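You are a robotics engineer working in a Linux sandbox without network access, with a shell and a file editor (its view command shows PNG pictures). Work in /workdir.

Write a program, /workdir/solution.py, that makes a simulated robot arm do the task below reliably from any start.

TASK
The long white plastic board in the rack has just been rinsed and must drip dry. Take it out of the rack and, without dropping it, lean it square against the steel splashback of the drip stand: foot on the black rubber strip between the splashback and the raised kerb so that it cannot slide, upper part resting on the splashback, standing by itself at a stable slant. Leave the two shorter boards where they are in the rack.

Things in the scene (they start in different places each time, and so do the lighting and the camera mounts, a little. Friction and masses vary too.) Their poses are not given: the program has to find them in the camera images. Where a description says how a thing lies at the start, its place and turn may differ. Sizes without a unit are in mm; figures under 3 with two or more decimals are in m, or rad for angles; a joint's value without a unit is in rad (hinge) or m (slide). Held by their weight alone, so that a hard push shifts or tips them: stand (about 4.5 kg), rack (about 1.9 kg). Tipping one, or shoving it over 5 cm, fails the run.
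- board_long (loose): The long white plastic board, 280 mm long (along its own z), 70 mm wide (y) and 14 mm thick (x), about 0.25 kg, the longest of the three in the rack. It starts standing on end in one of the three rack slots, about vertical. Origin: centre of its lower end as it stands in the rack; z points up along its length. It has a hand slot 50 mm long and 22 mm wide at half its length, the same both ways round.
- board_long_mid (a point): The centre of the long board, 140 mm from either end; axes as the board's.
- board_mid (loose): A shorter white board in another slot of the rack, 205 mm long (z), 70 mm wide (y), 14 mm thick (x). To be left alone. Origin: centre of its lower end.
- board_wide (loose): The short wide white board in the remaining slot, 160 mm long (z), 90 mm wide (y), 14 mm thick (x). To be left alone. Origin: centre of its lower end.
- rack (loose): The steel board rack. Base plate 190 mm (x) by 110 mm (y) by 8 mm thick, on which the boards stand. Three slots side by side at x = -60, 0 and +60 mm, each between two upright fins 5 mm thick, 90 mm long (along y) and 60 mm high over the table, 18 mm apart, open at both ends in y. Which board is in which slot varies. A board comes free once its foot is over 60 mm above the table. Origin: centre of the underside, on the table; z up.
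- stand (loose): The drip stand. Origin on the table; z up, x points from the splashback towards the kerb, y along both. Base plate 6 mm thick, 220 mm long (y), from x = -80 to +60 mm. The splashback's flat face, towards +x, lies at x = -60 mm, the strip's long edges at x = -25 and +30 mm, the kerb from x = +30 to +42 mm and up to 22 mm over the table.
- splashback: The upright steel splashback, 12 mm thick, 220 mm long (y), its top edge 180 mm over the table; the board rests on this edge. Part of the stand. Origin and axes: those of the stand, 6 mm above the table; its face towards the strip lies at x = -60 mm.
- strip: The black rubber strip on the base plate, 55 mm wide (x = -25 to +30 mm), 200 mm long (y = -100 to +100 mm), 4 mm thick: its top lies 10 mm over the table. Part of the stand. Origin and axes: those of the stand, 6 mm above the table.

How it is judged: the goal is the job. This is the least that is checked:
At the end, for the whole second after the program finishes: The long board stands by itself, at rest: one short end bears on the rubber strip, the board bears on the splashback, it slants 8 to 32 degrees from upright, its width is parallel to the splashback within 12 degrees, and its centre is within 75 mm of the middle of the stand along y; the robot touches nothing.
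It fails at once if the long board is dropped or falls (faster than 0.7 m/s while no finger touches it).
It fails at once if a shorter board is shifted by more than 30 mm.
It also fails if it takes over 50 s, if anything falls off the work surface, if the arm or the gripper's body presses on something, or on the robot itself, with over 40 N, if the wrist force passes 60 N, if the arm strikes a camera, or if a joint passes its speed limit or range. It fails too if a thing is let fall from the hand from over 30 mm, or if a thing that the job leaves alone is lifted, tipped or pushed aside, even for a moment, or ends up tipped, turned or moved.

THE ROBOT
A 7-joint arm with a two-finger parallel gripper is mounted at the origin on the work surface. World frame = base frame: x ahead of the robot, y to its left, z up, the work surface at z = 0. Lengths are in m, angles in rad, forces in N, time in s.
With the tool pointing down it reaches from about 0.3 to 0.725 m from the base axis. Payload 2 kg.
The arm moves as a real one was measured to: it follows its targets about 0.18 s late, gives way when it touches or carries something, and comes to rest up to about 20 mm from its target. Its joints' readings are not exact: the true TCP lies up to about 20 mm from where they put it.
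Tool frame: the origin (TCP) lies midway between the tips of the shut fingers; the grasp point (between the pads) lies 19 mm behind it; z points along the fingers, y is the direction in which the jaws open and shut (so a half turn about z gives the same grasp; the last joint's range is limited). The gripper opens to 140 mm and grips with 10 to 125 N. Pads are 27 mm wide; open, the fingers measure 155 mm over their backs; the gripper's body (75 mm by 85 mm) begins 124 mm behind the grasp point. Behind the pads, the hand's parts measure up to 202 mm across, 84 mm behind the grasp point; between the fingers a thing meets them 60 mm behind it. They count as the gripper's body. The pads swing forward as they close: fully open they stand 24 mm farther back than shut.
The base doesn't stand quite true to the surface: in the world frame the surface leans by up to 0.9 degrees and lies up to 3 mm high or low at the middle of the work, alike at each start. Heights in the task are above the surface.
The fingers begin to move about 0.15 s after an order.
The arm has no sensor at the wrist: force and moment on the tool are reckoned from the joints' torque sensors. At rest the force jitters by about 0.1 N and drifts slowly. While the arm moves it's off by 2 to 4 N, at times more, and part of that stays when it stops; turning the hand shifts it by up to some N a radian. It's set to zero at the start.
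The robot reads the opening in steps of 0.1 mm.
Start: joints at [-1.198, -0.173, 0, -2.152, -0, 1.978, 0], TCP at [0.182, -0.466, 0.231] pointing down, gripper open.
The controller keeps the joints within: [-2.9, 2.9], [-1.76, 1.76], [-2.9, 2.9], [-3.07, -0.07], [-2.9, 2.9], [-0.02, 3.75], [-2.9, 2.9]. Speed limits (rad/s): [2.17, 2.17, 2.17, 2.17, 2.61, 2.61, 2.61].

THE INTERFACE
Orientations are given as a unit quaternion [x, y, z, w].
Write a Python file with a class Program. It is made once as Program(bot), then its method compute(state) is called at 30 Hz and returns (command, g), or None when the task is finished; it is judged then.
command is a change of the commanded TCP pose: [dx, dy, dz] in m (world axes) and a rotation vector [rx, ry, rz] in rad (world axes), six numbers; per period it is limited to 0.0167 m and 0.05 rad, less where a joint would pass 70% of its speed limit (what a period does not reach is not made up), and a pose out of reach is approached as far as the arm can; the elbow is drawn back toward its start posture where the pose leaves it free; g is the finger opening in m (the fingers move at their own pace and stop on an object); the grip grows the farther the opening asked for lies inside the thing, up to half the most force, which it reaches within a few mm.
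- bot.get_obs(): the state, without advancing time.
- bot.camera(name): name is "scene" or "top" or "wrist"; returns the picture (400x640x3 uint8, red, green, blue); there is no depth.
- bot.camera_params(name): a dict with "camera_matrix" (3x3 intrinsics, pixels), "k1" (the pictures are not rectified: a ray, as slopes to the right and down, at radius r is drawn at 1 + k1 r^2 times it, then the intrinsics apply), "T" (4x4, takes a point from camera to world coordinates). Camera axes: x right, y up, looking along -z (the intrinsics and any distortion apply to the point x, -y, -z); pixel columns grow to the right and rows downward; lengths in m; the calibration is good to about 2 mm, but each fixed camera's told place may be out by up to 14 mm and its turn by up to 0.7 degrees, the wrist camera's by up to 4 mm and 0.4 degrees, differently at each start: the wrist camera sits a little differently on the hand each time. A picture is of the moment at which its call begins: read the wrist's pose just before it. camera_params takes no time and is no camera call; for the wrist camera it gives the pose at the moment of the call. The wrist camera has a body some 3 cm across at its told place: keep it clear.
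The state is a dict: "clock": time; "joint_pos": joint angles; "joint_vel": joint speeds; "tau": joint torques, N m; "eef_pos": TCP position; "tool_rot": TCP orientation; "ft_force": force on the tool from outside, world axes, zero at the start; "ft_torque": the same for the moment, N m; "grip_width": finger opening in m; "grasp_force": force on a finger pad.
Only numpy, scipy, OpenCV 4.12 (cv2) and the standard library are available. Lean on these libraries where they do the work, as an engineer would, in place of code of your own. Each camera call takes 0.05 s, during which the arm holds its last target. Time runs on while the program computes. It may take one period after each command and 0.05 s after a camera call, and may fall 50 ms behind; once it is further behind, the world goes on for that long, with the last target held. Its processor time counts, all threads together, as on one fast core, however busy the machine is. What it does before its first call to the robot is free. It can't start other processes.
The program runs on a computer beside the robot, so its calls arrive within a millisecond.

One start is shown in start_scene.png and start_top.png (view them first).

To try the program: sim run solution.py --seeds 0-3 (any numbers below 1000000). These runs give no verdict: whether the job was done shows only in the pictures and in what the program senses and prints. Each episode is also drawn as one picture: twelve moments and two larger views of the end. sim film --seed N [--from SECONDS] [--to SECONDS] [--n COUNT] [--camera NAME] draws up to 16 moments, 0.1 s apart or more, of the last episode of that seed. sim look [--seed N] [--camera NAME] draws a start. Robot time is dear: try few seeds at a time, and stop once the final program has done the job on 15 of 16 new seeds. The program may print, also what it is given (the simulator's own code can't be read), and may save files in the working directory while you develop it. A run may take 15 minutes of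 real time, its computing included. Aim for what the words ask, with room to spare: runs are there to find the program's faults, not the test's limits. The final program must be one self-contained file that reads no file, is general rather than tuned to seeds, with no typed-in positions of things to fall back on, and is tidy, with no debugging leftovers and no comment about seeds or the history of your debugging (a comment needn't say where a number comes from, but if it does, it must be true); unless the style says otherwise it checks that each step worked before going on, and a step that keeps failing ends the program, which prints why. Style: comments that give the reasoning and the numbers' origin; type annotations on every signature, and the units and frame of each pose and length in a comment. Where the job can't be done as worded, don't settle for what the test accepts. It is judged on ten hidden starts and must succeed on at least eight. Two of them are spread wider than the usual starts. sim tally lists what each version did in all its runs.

View /workdir/start_scene.png

View /workdir/start_top.png

```bash
cd /workdir; ls -la; sim --help; sim run --help; sim look --help; sim film --help; nproc; python3 -c "import cv2,scipy,numpy,sys;print(sys.version,cv2.__version__,scipy.__version__,numpy.__version__)"; pip list 2>/dev/null
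```

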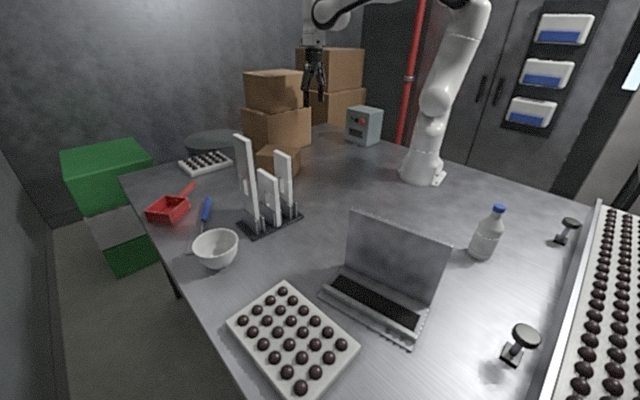

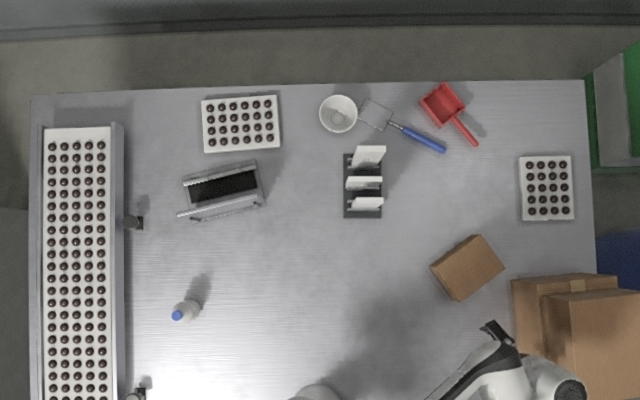

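```text
total 716
drwxr-xr-x  3 agent agent   4096 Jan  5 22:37 .
drwxr-xr-x 23 root  root    4096 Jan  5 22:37 ..
drwxr-xr-x  2 agent agent   4096 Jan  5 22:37 pics
-rw-r--r--  1 agent agent 389730 Jan  1  1970 start_scene.png
-rw-r--r--  1 agent agent 327163 Jan  1  1970 start_top.png
usage: sim [-h] {run,look,film,tally} ...

positional arguments:
  {run,look,film,tally}

options:
  -h, --help            show this help message and exit
usage: sim run [-h] [--seeds SEEDS] [--film] program

positional arguments:
  program

options:
  -h, --help     show this help message and exit
  --seeds SEEDS
  --film
usage: sim look [-h] [--seed SEED] [--camera CAMERA]

options:
  -h, --help       show this help message and exit
  --seed SEED
  --camera CAMERA
usage: sim film [-h] [--seed SEED] [--from START] [--to STOP] [--n N]
                [--camera CAMERA]

options:
  -h, --help       show this help message and exit
  --seed SEED
  --from START
  --to STOP
  --n N
  --camera CAMERA
4
3.13.15 (main, Aug  5 2026, 12:25:43) [GCC 15.3.0] 4.12.0 1.16.1 2.3.5
```

```bash
cd /workdir; for s in 0 1 2 3 4 5 6 7; do sim look --seed $s --camera top; done; sim look --seed 0 --camera wrist; sim look --seed 1; ls pics; sim tally
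```

```text
picture: /workdir/pics/look_1.png
picture: /workdir/pics/look_2.png
picture: /workdir/pics/look_3.png
picture: /workdir/pics/look_4.png
picture: /workdir/pics/look_5.png
picture: /workdir/pics/look_6.png
picture: /workdir/pics/look_7.png
picture: /workdir/pics/look_8.png
picture: /workdir/pics/look_9.png
picture: /workdir/pics/look_10.png
look_1.png
look_10.png
look_2.png
look_3.png
look_4.png
look_5.png
look_6.png
look_7.png
look_8.png
look_9.png
no runs yet
```

```bash
cd /workdir; python3 -c "
import cv2,numpy as np
I=[cv2.imread(f'pics/look_{i}.png') for i in range(1,11)]
print([i.shape for i in I])
cv2.imwrite('m.png',np.vstack([np.hstack(I[0:3]),np.hstack(I[3:6]),np.hstack(I[6:9])]))"
```

View /workdir/m.png

View /workdir/pics/look_10.png

```text
[(400, 640, 3), (400, 640, 3), (400, 640, 3), (400, 640, 3), (400, 640, 3), (400, 640, 3), (400, 640, 3), (400, 640, 3), (400, 640, 3), (400, 640, 3)]
```

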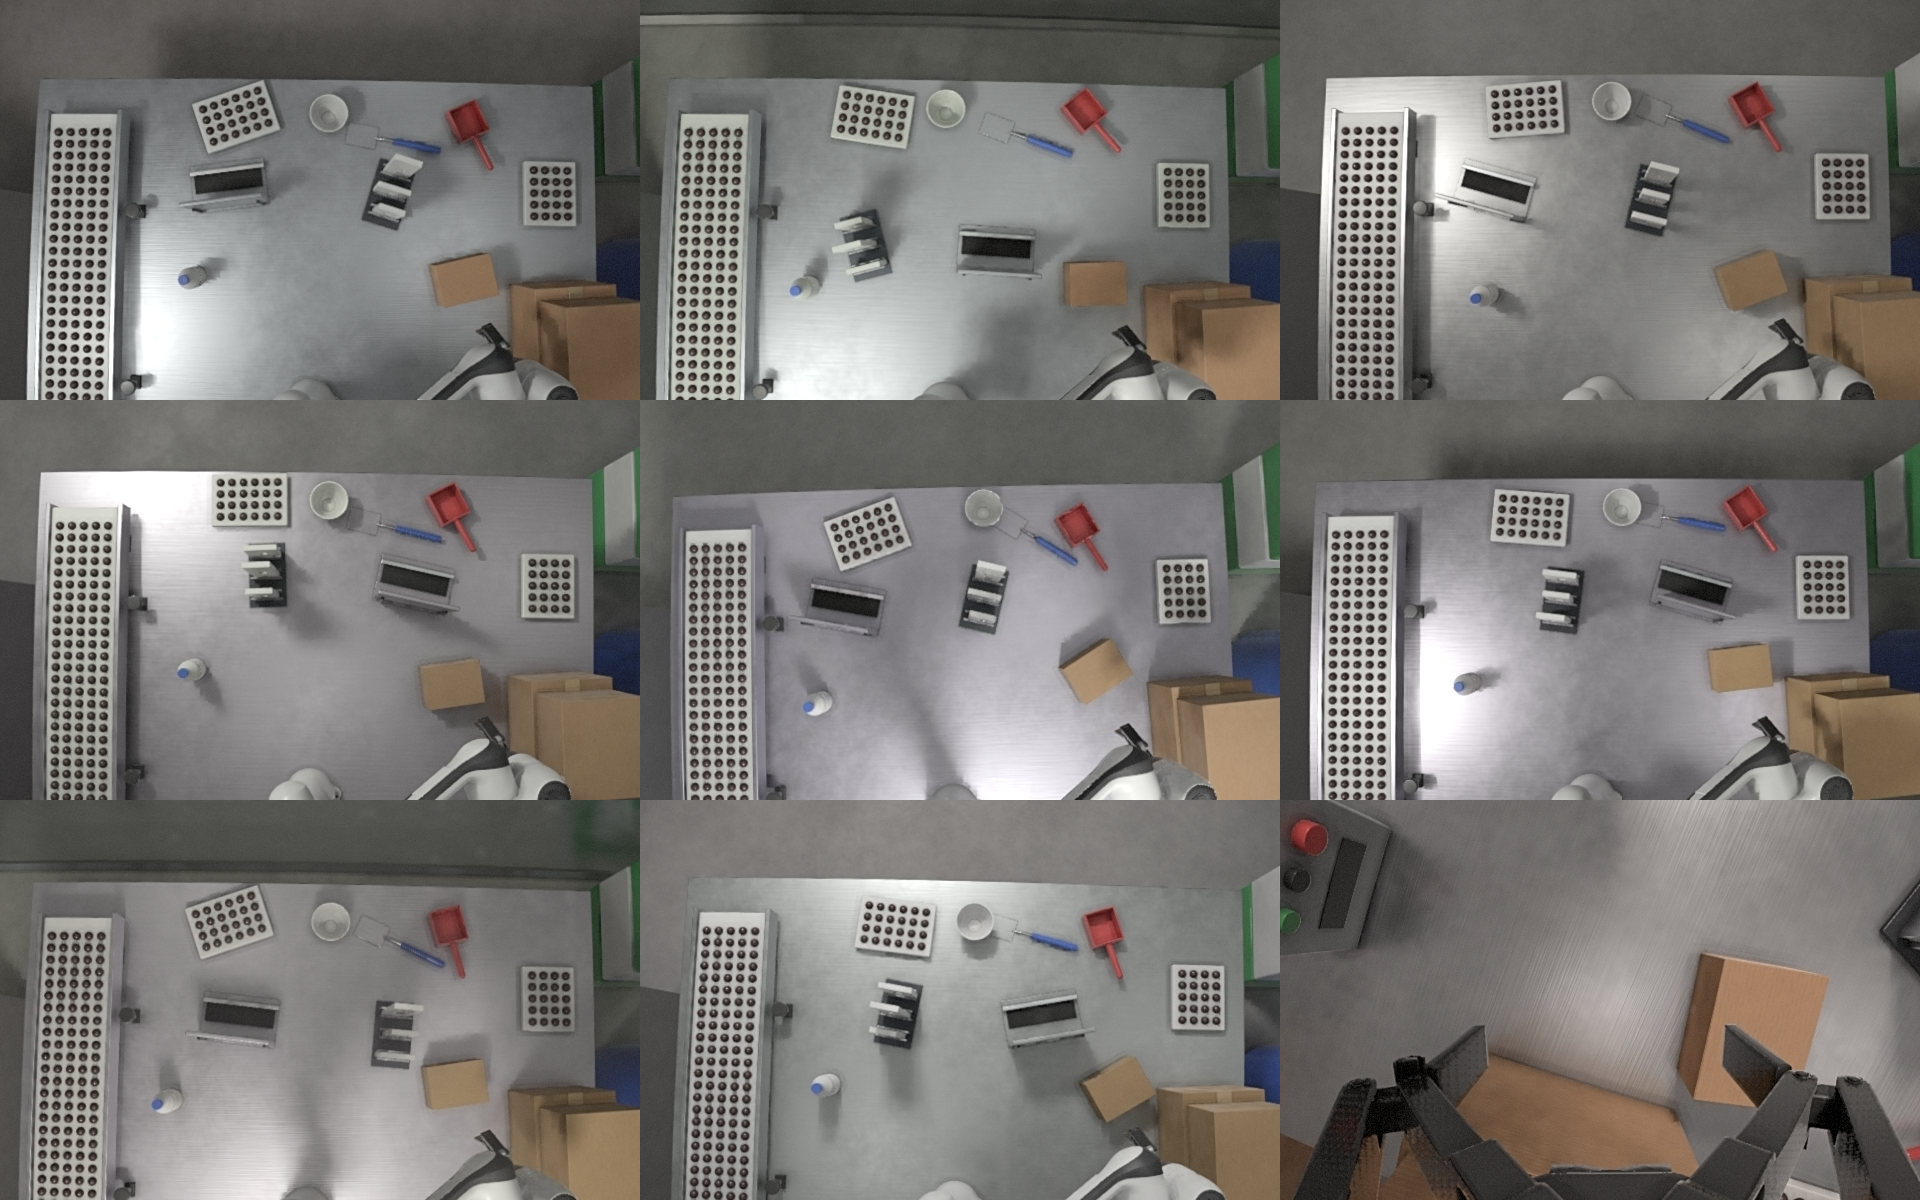

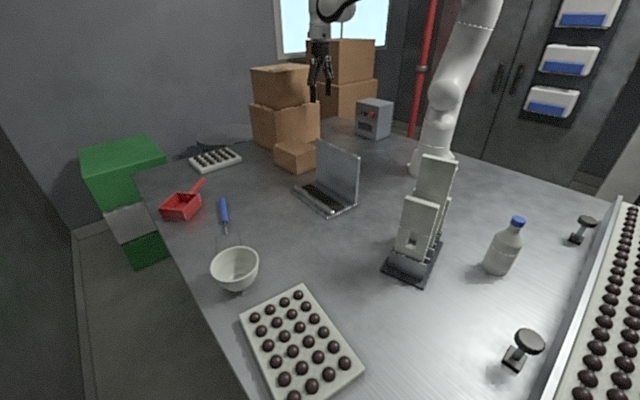

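```bash
cd /workdir; mkdir -p d; cat > probe.py <<'E'
import numpy as np, pickle, time
from scipy.spatial.transform import Rotation as R
np.set_printoptions(precision=4,suppress=True,linewidth=150)
class Program:
    def __init__(s,bot):
        s.bot=bot; s.g=s.run(); s.shots=[]; s.log=[]
    def shot(s,n):
        o=s.bot.get_obs(); p=s.bot.camera_params(n); s.shots.append((n,o,p,s.bot.camera(n)))
        return o,p
    def move(s,p,r,T,g):
        p0,r0=s.p.copy(),s.r; rv=(r*r0.inv()).as_rotvec(); n=int(T*30)
        for i in range(1,n+1):
            u=i/n;u=u*u*(3-2*u)
            pn=p0+u*(np.array(p)-p0); rn=R.from_rotvec(u*rv)*r0
            c=np.r_[pn-s.p,(rn*s.r.inv()).as_rotvec()]; s.p,s.r=pn,rn
            yield c,g
        for i in range(24): yield np.zeros(6),g
        print('at',s.p,np.array(s.s['eef_pos'])-s.p,np.degrees((R.from_quat(s.s['tool_rot'])*s.r.inv()).as_rotvec()),np.array(s.s['joint_pos']),np.array(s.s['ft_force']),s.s['grip_width'])
    def run(s):
        print(s.s)
        for n in ['top','scene','wrist']:
            o,p=s.shot(n); print(n,p)
        s.p=np.array(o['eef_pos']); s.r=R.from_quat(o['tool_rot'])
        T=np.eye(4);T[:3,:3]=s.r.as_matrix();T[:3,3]=s.p
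        print(T);print(np.linalg.inv(T)@np.array(p['T']))
        yield from s.move([.2,-.45,.42],s.r,1.2,.14)
        def down(a): return R.from_euler('z',a,degrees=True)*R.from_euler('x',180,degrees=True)
        for p,a,g in [([.52,-.2,.42],-90,.14),([.52,-.2,.33],-90,.07),([.52,.2,.42],-90,.07),([.52,.2,.30],-90,.014)]:
            yield from s.move(p,down(a),2,g)
            o,pp=s.shot('wrist'); s.shot('scene'); s.shot('top')
            T=np.eye(4);T[:3,:3]=R.from_quat(o['tool_rot']).as_matrix();T[:3,3]=o['eef_pos']
            print(np.linalg.inv(T)@np.array(pp['T']))
        pickle.dump((s.shots,s.log),open('d/probe.pkl','wb'))
    def compute(s,st):
        s.s=st; 
        if hasattr(s,'p'): s.log.append((st,s.p.copy()))
        return next(s.g,None)
E
sim run probe.py --seeds 0
```

```text
seed 0: ran (15.25 s)
  peaks (forces smoothed over 0.04 s; joint_speed as a share of its limit): {'wrist_N': 1.4, 'joint_speed': 0.33}
  printed:
    {'clock': 0.0, 'joint_pos': array([-1.198 , -0.1677,  0.    , -2.1511, -0.    ,  1.9785,  0.    ]), 'joint_vel': array([-0.0035, -0.001 , -0.0028,  0.0003,  0.0019,  0.0056,  0.0008]), 'tau': array([ -0.1434, -26.1054,  -0.3605,  24.3254,   0.6518,   2.6629,  -0.0268]), 'eef_pos': array([ 0.182 , -0.4654,  0.2287]), 'tool_rot': array([ 0.8259, -0.5638, -0.002 , -0.0014]), 'ft_force': array([0., 0., 0.]), 'ft_torque': array([-0.0014, -0.0009, -0.0021]), 'grasp_force': 0.0, 'grip_width': 0.139932}
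    top {'camera_matrix': array([[549.0264,   0.    , 322.7485],
           [  0.    , 549.0264, 208.998 ],
           [  0.    ,   0.    ,   1.    ]]), 'k1': -0.08653134234498228, 'T': array([[ 0.0054,  0.9984, -0.0557,  0.4763],
           [-0.9999,  0.0046, -0.0152, -0.0545],
           [-0.0149,  0.0557,  0.9983,  1.618 ],
           [ 0.    ,  0.    ,  0.    ,  1.    ]])}
    scene {'camera_matrix': array([[265.409 ,   0.    , 315.4968],
           [  0.    , 265.409 , 200.0293],
           [  0.    ,   0.    ,   1.    ]]), 'k1': -0.03314695745194023, 'T': array([[-0.7305, -0.3625,  0.5788,  0.9923],
           [ 0.6826, -0.4161,  0.6008,  0.4245],
           [ 0.023 ,  0.834 ,  0.5513,  0.5319],
           [ 0.    ,  0.    ,  0.    ,  1.    ]])}
    wrist {'camera_matrix': array([[355.1176,   0.    , 322.5552],
           [  0.    , 355.1176, 197.6867],
           [  0.    ,   0.    ,   1.    ]]), 'k1': -0.07877402788176059, 'T': array([[ 0.9312, -0.357 , -0.0735,  0.1564],
           [ 0.3645,  0.9122,  0.1874, -0.4028],
           [ 0.0002, -0.2013,  0.9795,  0.4531],
           [ 0.    ,  0.    ,  0.    ,  1.    ]])}
    [[ 0.3642 -0.9313 -0.0018  0.182 ]
     [-0.9313 -0.3642  0.0045 -0.4654]
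     [-0.0048 -0.     -1.      0.2287]
     [ 0.      0.      0.      1.    ]]
    [[-0.0003 -0.9785 -0.206  -0.0687]
     [-1.      0.0003  0.0002  0.001 ]
     [-0.0002  0.206  -0.9785 -0.2242]
     [ 0.      0.      0.      1.    ]]
    at [ 0.2  -0.45  0.42] [-0.0029 -0.0056 -0.0043] [-1.0791 -0.2775  0.9346] [-1.1785 -0.1777  0.0157 -1.6851  0.      1.5218  0.0187] [ 0.4603  1.9515 -2.4779] 0.139932
    at [ 0.52 -0.2   0.42] [ 0.0021 -0.0018 -0.0035] [-0.3173 -0.7268  0.8204] [-0.6514  0.0346  0.291  -1.4387 -0.0106  1.4857  1.1949] [-0.0365 -0.0194 -1.8468] 0.139932
    [[-0.0003 -0.9785 -0.206  -0.0687]
     [-1.      0.0003  0.0002  0.001 ]
     [-0.0002  0.206  -0.9785 -0.2241]
     [ 0.      0.      0.      1.    ]]
    at [ 0.52 -0.2   0.33] [ 0.0003 -0.0034 -0.0013] [0.0114 1.411  0.627 ] [-0.4783  0.0157  0.1121 -1.6806 -0.0106  1.6731  1.1949] [ 1.2734  1.1871 -1.2442] 0.069966
    [[-0.0003 -0.9785 -0.206  -0.0687]
     [-1.      0.0003  0.0002  0.001 ]
     [-0.0002  0.206  -0.9785 -0.2241]
     [ 0.      0.      0.      1.    ]]
    at [0.52 0.2  0.42] [ 0.0012 -0.0003 -0.0039] [ 0.0524 -0.4191  0.7803] [ 0.1002  0.0376  0.2751 -1.4342 -0.012   1.4776  1.9311] [ 0.5041  0.599  -0.2985] 0.069966
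    [[-0.0003 -0.9785 -0.206  -0.0687]
     [-1.      0.0003  0.0002  0.001 ]
     [-0.0002  0.206  -0.9785 -0.2241]
     [ 0.      0.      0.      1.    ]]
    at [0.52 0.2  0.3 ] [ 0.0011 -0.0027 -0.002 ] [-1.1661  1.4022  0.6246] [ 0.2623  0.0146  0.1067 -1.7588 -0.012   1.7432  1.9311] [ 0.5042 -0.3189 -0.1585] 0.013937999999999999
    [[-0.0003 -0.9785 -0.206  -0.0687]
     [-1.      0.0003  0.0002  0.001 ]
     [-0.0002  0.206  -0.9785 -0.2241]
     [ 0.      0.      0.      1.    ]]
seed 0 drawn, picture: /workdir/pics/film_1_0.png
1 run
```

```bash
cd /workdir; python3 -c "
import cv2,numpy as np,pickle
S,L=pickle.load(open('d/probe.pkl','rb'))
I=[s[3][...,::-1] for s in S[3:]]
cv2.imwrite('m.png',np.vstack([np.hstack(I[3*i:3*i+3]) for i in range(4)]))"
```

View /workdir/m.png

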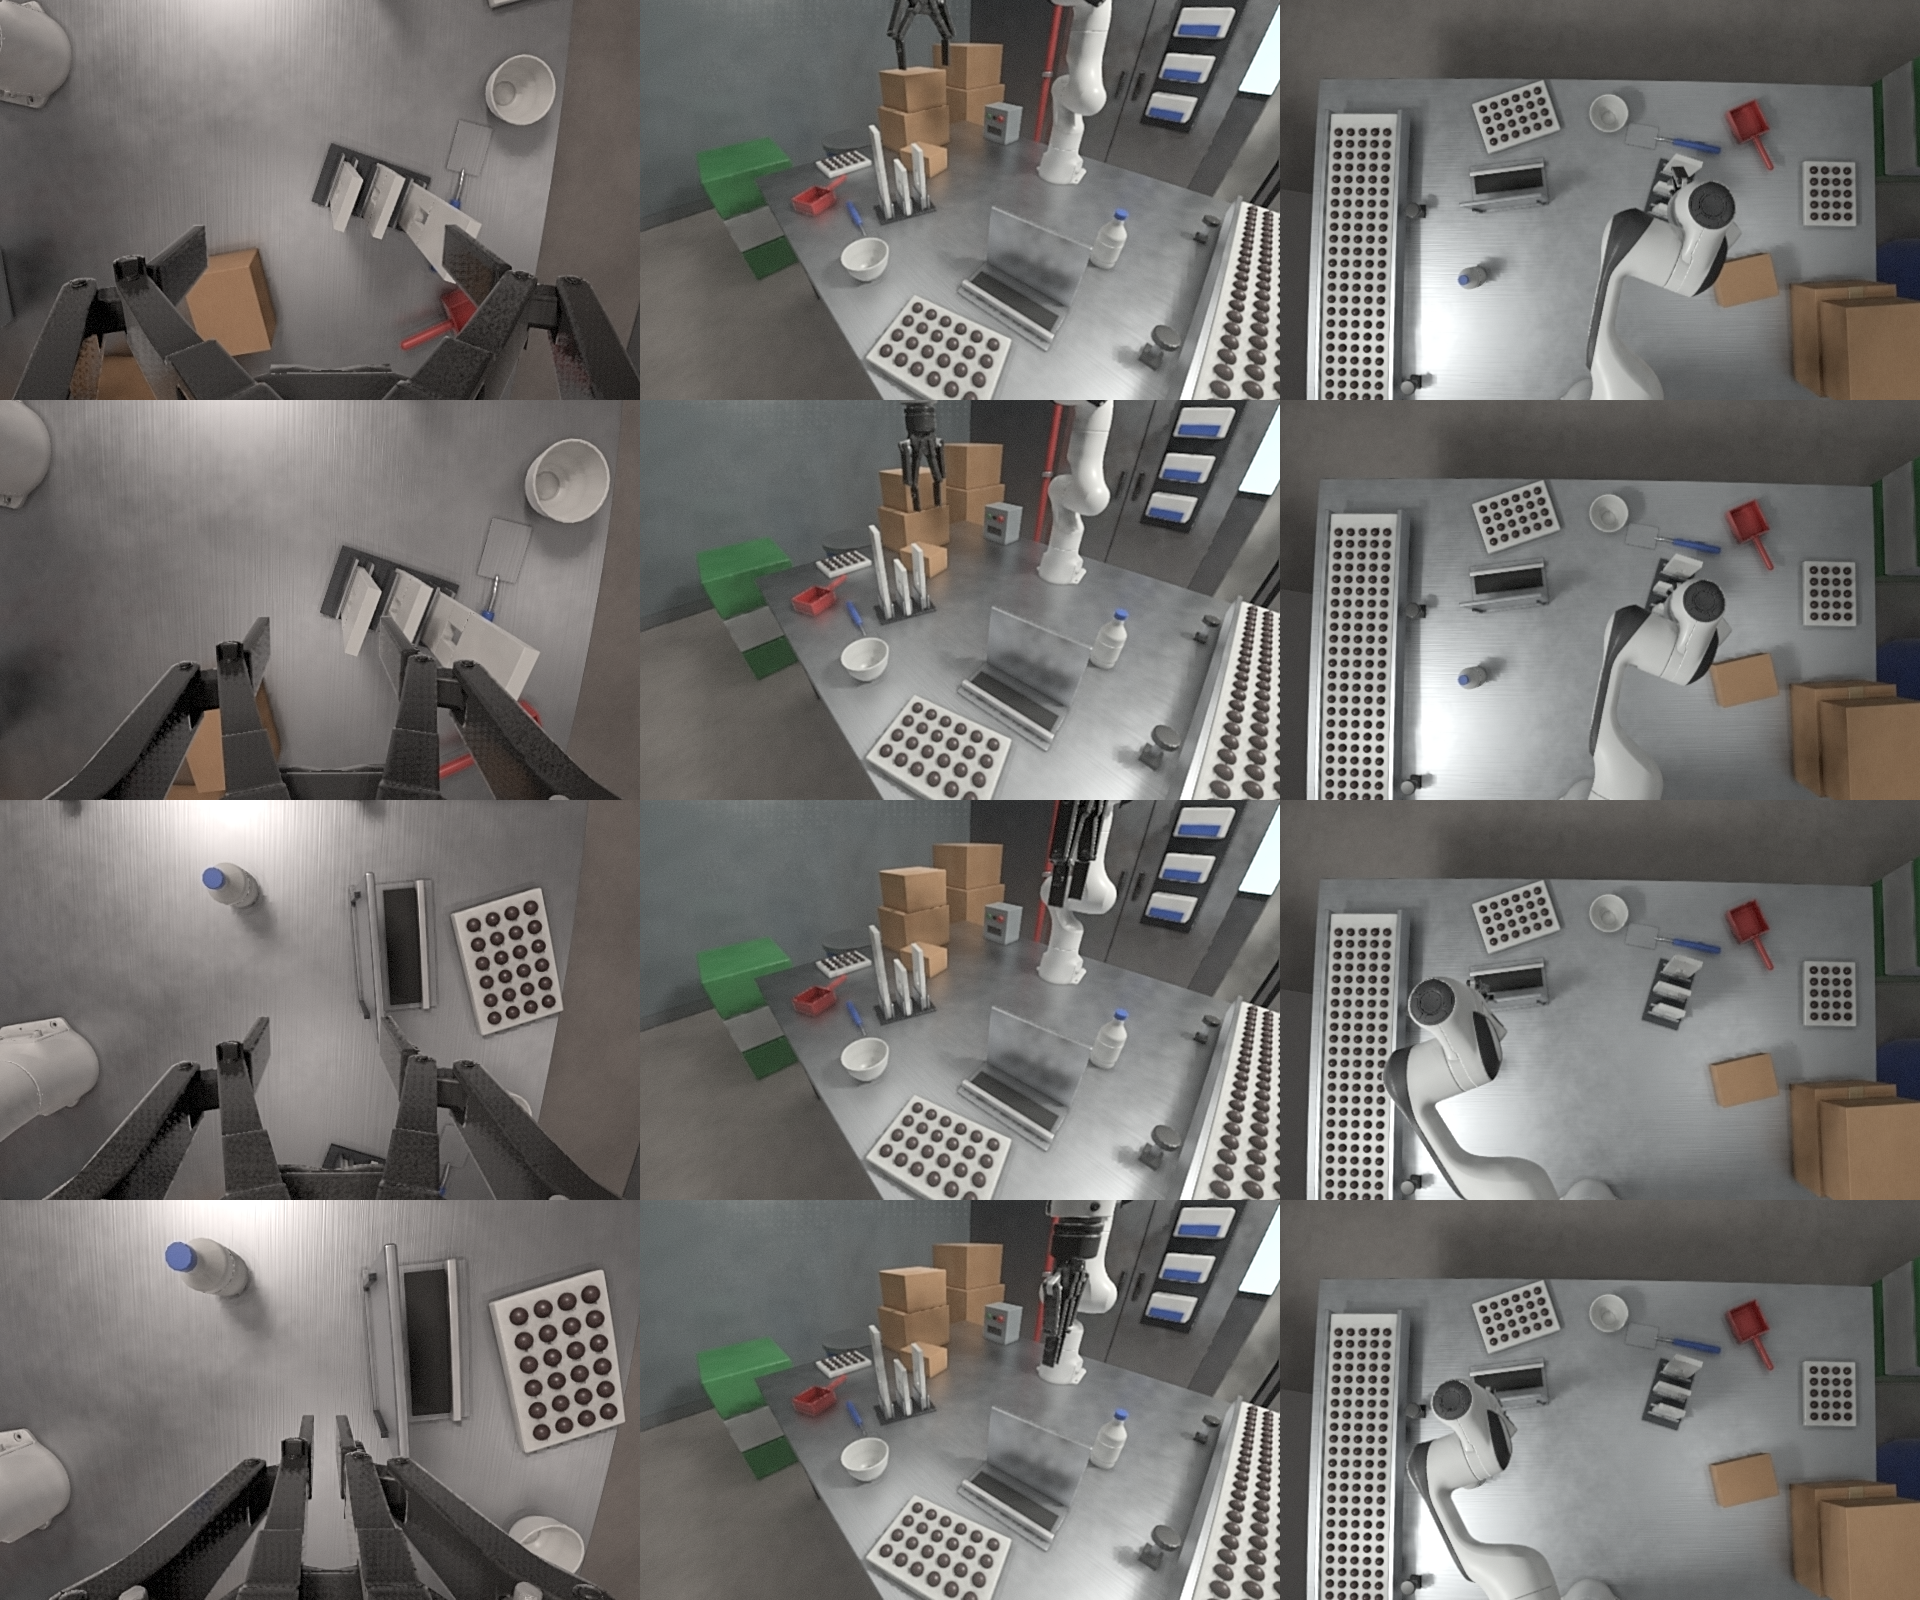

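```bash
cd /workdir; ls . d; sim tally; python3 -c "
import cv2,numpy as np,pickle
S,L=pickle.load(open('d/probe.pkl','rb'))
def c(i,x,y,w): return cv2.resize(S[i][3][y:y+w,x:x+w,::-1],(600,600),interpolation=cv2.INTER_CUBIC)
cv2.imwrite('m.png',np.vstack([np.hstack([c(0,340,140,110),c(0,170,130,110),c(1,200,110,130)]),np.hstack([c(6,310,110,240),c(12,300,30,240),c(1,300,190,170)])]))
np.set_printoptions(precision=4,suppress=True,linewidth=150)
for st,p in L[140:330:4]: print(round(st['clock'],2),p,st['eef_pos']-p,st['ft_force'],st['grip_width'])
"
```

View /workdir/m.png

```text
.:
d
m.png
pics
probe.py
start_scene.png
start_top.png

d:
probe.pkl
version 1, probe.py: 1 runs, on seeds 0; peak wrist force 1 N, highest fall 0 mm, largest shift of a thing to be left alone 0 mm
The program as it stands hasn't run.
4.85 [ 0.52 -0.2   0.42] [ 0.0021 -0.0019 -0.0034] [ 0.0257 -0.241  -1.6866] 0.139932
5.13 [ 0.52   -0.2     0.4199] [ 0.0021 -0.0018 -0.0035] [-0.1366 -0.2685 -1.7225] 0.139932
5.27 [ 0.52   -0.2     0.4182] [ 0.0021 -0.0018 -0.0018] [-0.0806 -0.4783 -1.5964] 0.13772399999999999
5.4 [ 0.52   -0.2     0.4145] [ 0.0021 -0.002   0.0017] [-0.212  -0.1687 -1.7954] 0.105156
5.53 [ 0.52   -0.2     0.4092] [ 0.0021 -0.0022  0.0061] [-0.0194 -0.7196 -1.5361] 0.072174
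5.67 [ 0.52   -0.2     0.4024] [ 0.002  -0.0022  0.0104] [ 0.6624 -0.6743 -0.6131] 0.069966
5.8 [ 0.52   -0.2     0.3946] [-0.0003 -0.0016  0.0128] [ 0.2732  0.1662 -0.8257] 0.069966
5.93 [ 0.52   -0.2     0.3861] [-0.0015 -0.0012  0.0139] [ 0.8748 -0.5072 -0.7711] 0.069966
6.07 [ 0.52   -0.2     0.3772] [-0.0002 -0.0017  0.0138] [ 0.723   1.0687 -0.8599] 0.069966
6.2 [ 0.52   -0.2     0.3683] [ 0.0013 -0.0024  0.0129] [ 1.6637  0.1869 -0.8777] 0.069966
6.33 [ 0.52   -0.2     0.3595] [ 0.0026 -0.003   0.0116] [ 1.1825  0.9943 -0.9241] 0.069966
6.47 [ 0.52   -0.2     0.3514] [ 0.0033 -0.0034  0.0103] [0.2641 0.3695 0.086 ] 0.069966
6.6 [ 0.52   -0.2     0.3441] [ 0.0033 -0.0036  0.009 ] [ 0.3499 -0.1112  0.1393] 0.069966
6.73 [ 0.52  -0.2    0.338] [ 0.0029 -0.0036  0.0075] [ 0.7286  1.0563 -0.9506] 0.069966
6.87 [ 0.52   -0.2     0.3334] [ 0.0024 -0.0036  0.0055] [-0.9123  1.8844 -1.3587] 0.069966
7.0 [ 0.52   -0.2     0.3307] [ 0.0019 -0.0036  0.003 ] [-0.939   0.9808 -1.01  ] 0.069966
7.13 [ 0.52 -0.2   0.33] [ 0.0014 -0.0035 -0.0001] [-0.7963  1.2019 -0.406 ] 0.069966
7.27 [ 0.52 -0.2   0.33] [ 0.0009 -0.0034 -0.0017] [ 0.1437  1.4744 -0.8609] 0.069966
7.4 [ 0.52 -0.2   0.33] [ 0.0006 -0.0034 -0.0017] [ 0.3577  0.7587 -0.8836] 0.069966
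7.53 [ 0.52 -0.2   0.33] [ 0.0004 -0.0034 -0.0014] [ 0.936   0.8364 -1.0184] 0.069966
7.67 [ 0.52 -0.2   0.33] [ 0.0003 -0.0034 -0.0012] [ 1.1509  1.0802 -1.3075] 0.069966
7.8 [ 0.52 -0.2   0.33] [ 0.0003 -0.0034 -0.0012] [ 1.2626  1.1843 -1.3197] 0.069966
8.08 [ 0.52   -0.1997  0.3301] [ 0.0003 -0.0037 -0.0014] [ 1.4166  1.1534 -1.2048] 0.069966
8.22 [ 0.52   -0.1921  0.3318] [ 0.0003 -0.0111 -0.003 ] [ 1.132   0.8133 -1.0362] 0.069966
8.35 [ 0.52   -0.1757  0.3355] [ 0.001  -0.0245 -0.0062] [ 0.4447 -1.3007 -0.5045] 0.069966
8.48 [ 0.52   -0.1518  0.3408] [ 0.0029 -0.0381 -0.0093] [ 1.2178 -1.9063 -0.8898] 0.069966
8.62 [ 0.52   -0.1219  0.3476] [ 0.0062 -0.0488 -0.0115] [ 0.226  -2.73   -1.8581] 0.069966
8.75 [ 0.52   -0.0873  0.3554] [ 0.0106 -0.0551 -0.0126] [ 1.409  -0.1918 -1.9093] 0.069966
8.88 [ 0.52   -0.0495  0.3639] [ 0.0128 -0.0579 -0.0133] [ 0.4741  0.0649 -1.6938] 0.069966
9.02 [ 0.52   -0.01    0.3728] [ 0.0124 -0.0586 -0.0136] [-1.4385 -1.624  -1.6115] 0.069966
9.15 [0.52   0.0299 0.3817] [ 0.0102 -0.0582 -0.0154] [ 1.0874  0.5688 -0.5317] 0.069966
9.28 [0.52   0.0687 0.3905] [ 0.0069 -0.0565 -0.0176] [ 0.6221 -0.7154  0.3207] 0.069966
9.42 [0.52   0.1051 0.3986] [ 0.0038 -0.0535 -0.0175] [-0.1762 -1.758  -2.3328] 0.069966
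9.55 [0.52   0.1375 0.4059] [-0.0002 -0.0485 -0.0148] [-0.5125 -0.4119 -1.1042] 0.069966
9.68 [0.52   0.1646 0.412 ] [-0.0029 -0.0406 -0.0118] [ 0.13   -1.7965 -0.9075] 0.069966
9.82 [0.52   0.1849 0.4166] [-0.0044 -0.0302 -0.0097] [1.2928 0.0776 0.4146] 0.069966
9.95 [0.52   0.1971 0.4193] [-0.0042 -0.0192 -0.008 ] [ 0.1671 -1.1323  0.489 ] 0.069966
10.08 [0.52 0.2  0.42] [-0.003  -0.0069 -0.0059] [-0.0384  1.4011 -0.5616] 0.069966
10.22 [0.52 0.2  0.42] [-0.0015  0.0008 -0.0049] [ 0.7955  0.0839 -0.9569] 0.069966
10.35 [0.52 0.2  0.42] [-0.      0.0016 -0.0047] [ 0.737  -0.7532 -0.5356] 0.069966
10.48 [0.52 0.2  0.42] [ 0.001   0.     -0.0044] [ 0.853   0.6056 -0.9129] 0.069966
10.62 [0.52 0.2  0.42] [ 0.0013 -0.0006 -0.004 ] [ 0.5234  0.5128 -0.6831] 0.069966
10.75 [0.52 0.2  0.42] [ 0.0013 -0.0004 -0.0039] [ 0.4854  0.5267 -0.5137] 0.069966
11.03 [0.52   0.2    0.4199] [ 0.0013 -0.0003 -0.0038] [ 0.5411  0.5611 -0.5381] 0.069966
11.17 [0.52   0.2    0.4176] [ 0.0013 -0.0002 -0.0016] [ 0.3825  0.4793 -0.7284] 0.06762
11.3 [0.52   0.2    0.4127] [ 0.0014 -0.0005  0.003 ] [-0.1727  0.3756 -0.7885] 0.03519
11.43 [0.52   0.2    0.4055] [ 0.0016 -0.0005  0.0088] [ 0.0692  0.5975 -0.8212] 0.014076
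11.57 [0.52   0.2    0.3966] [ 0.0006 -0.0011  0.0136] [ 0.7133  0.9838 -0.839 ] 0.013937999999999999
```

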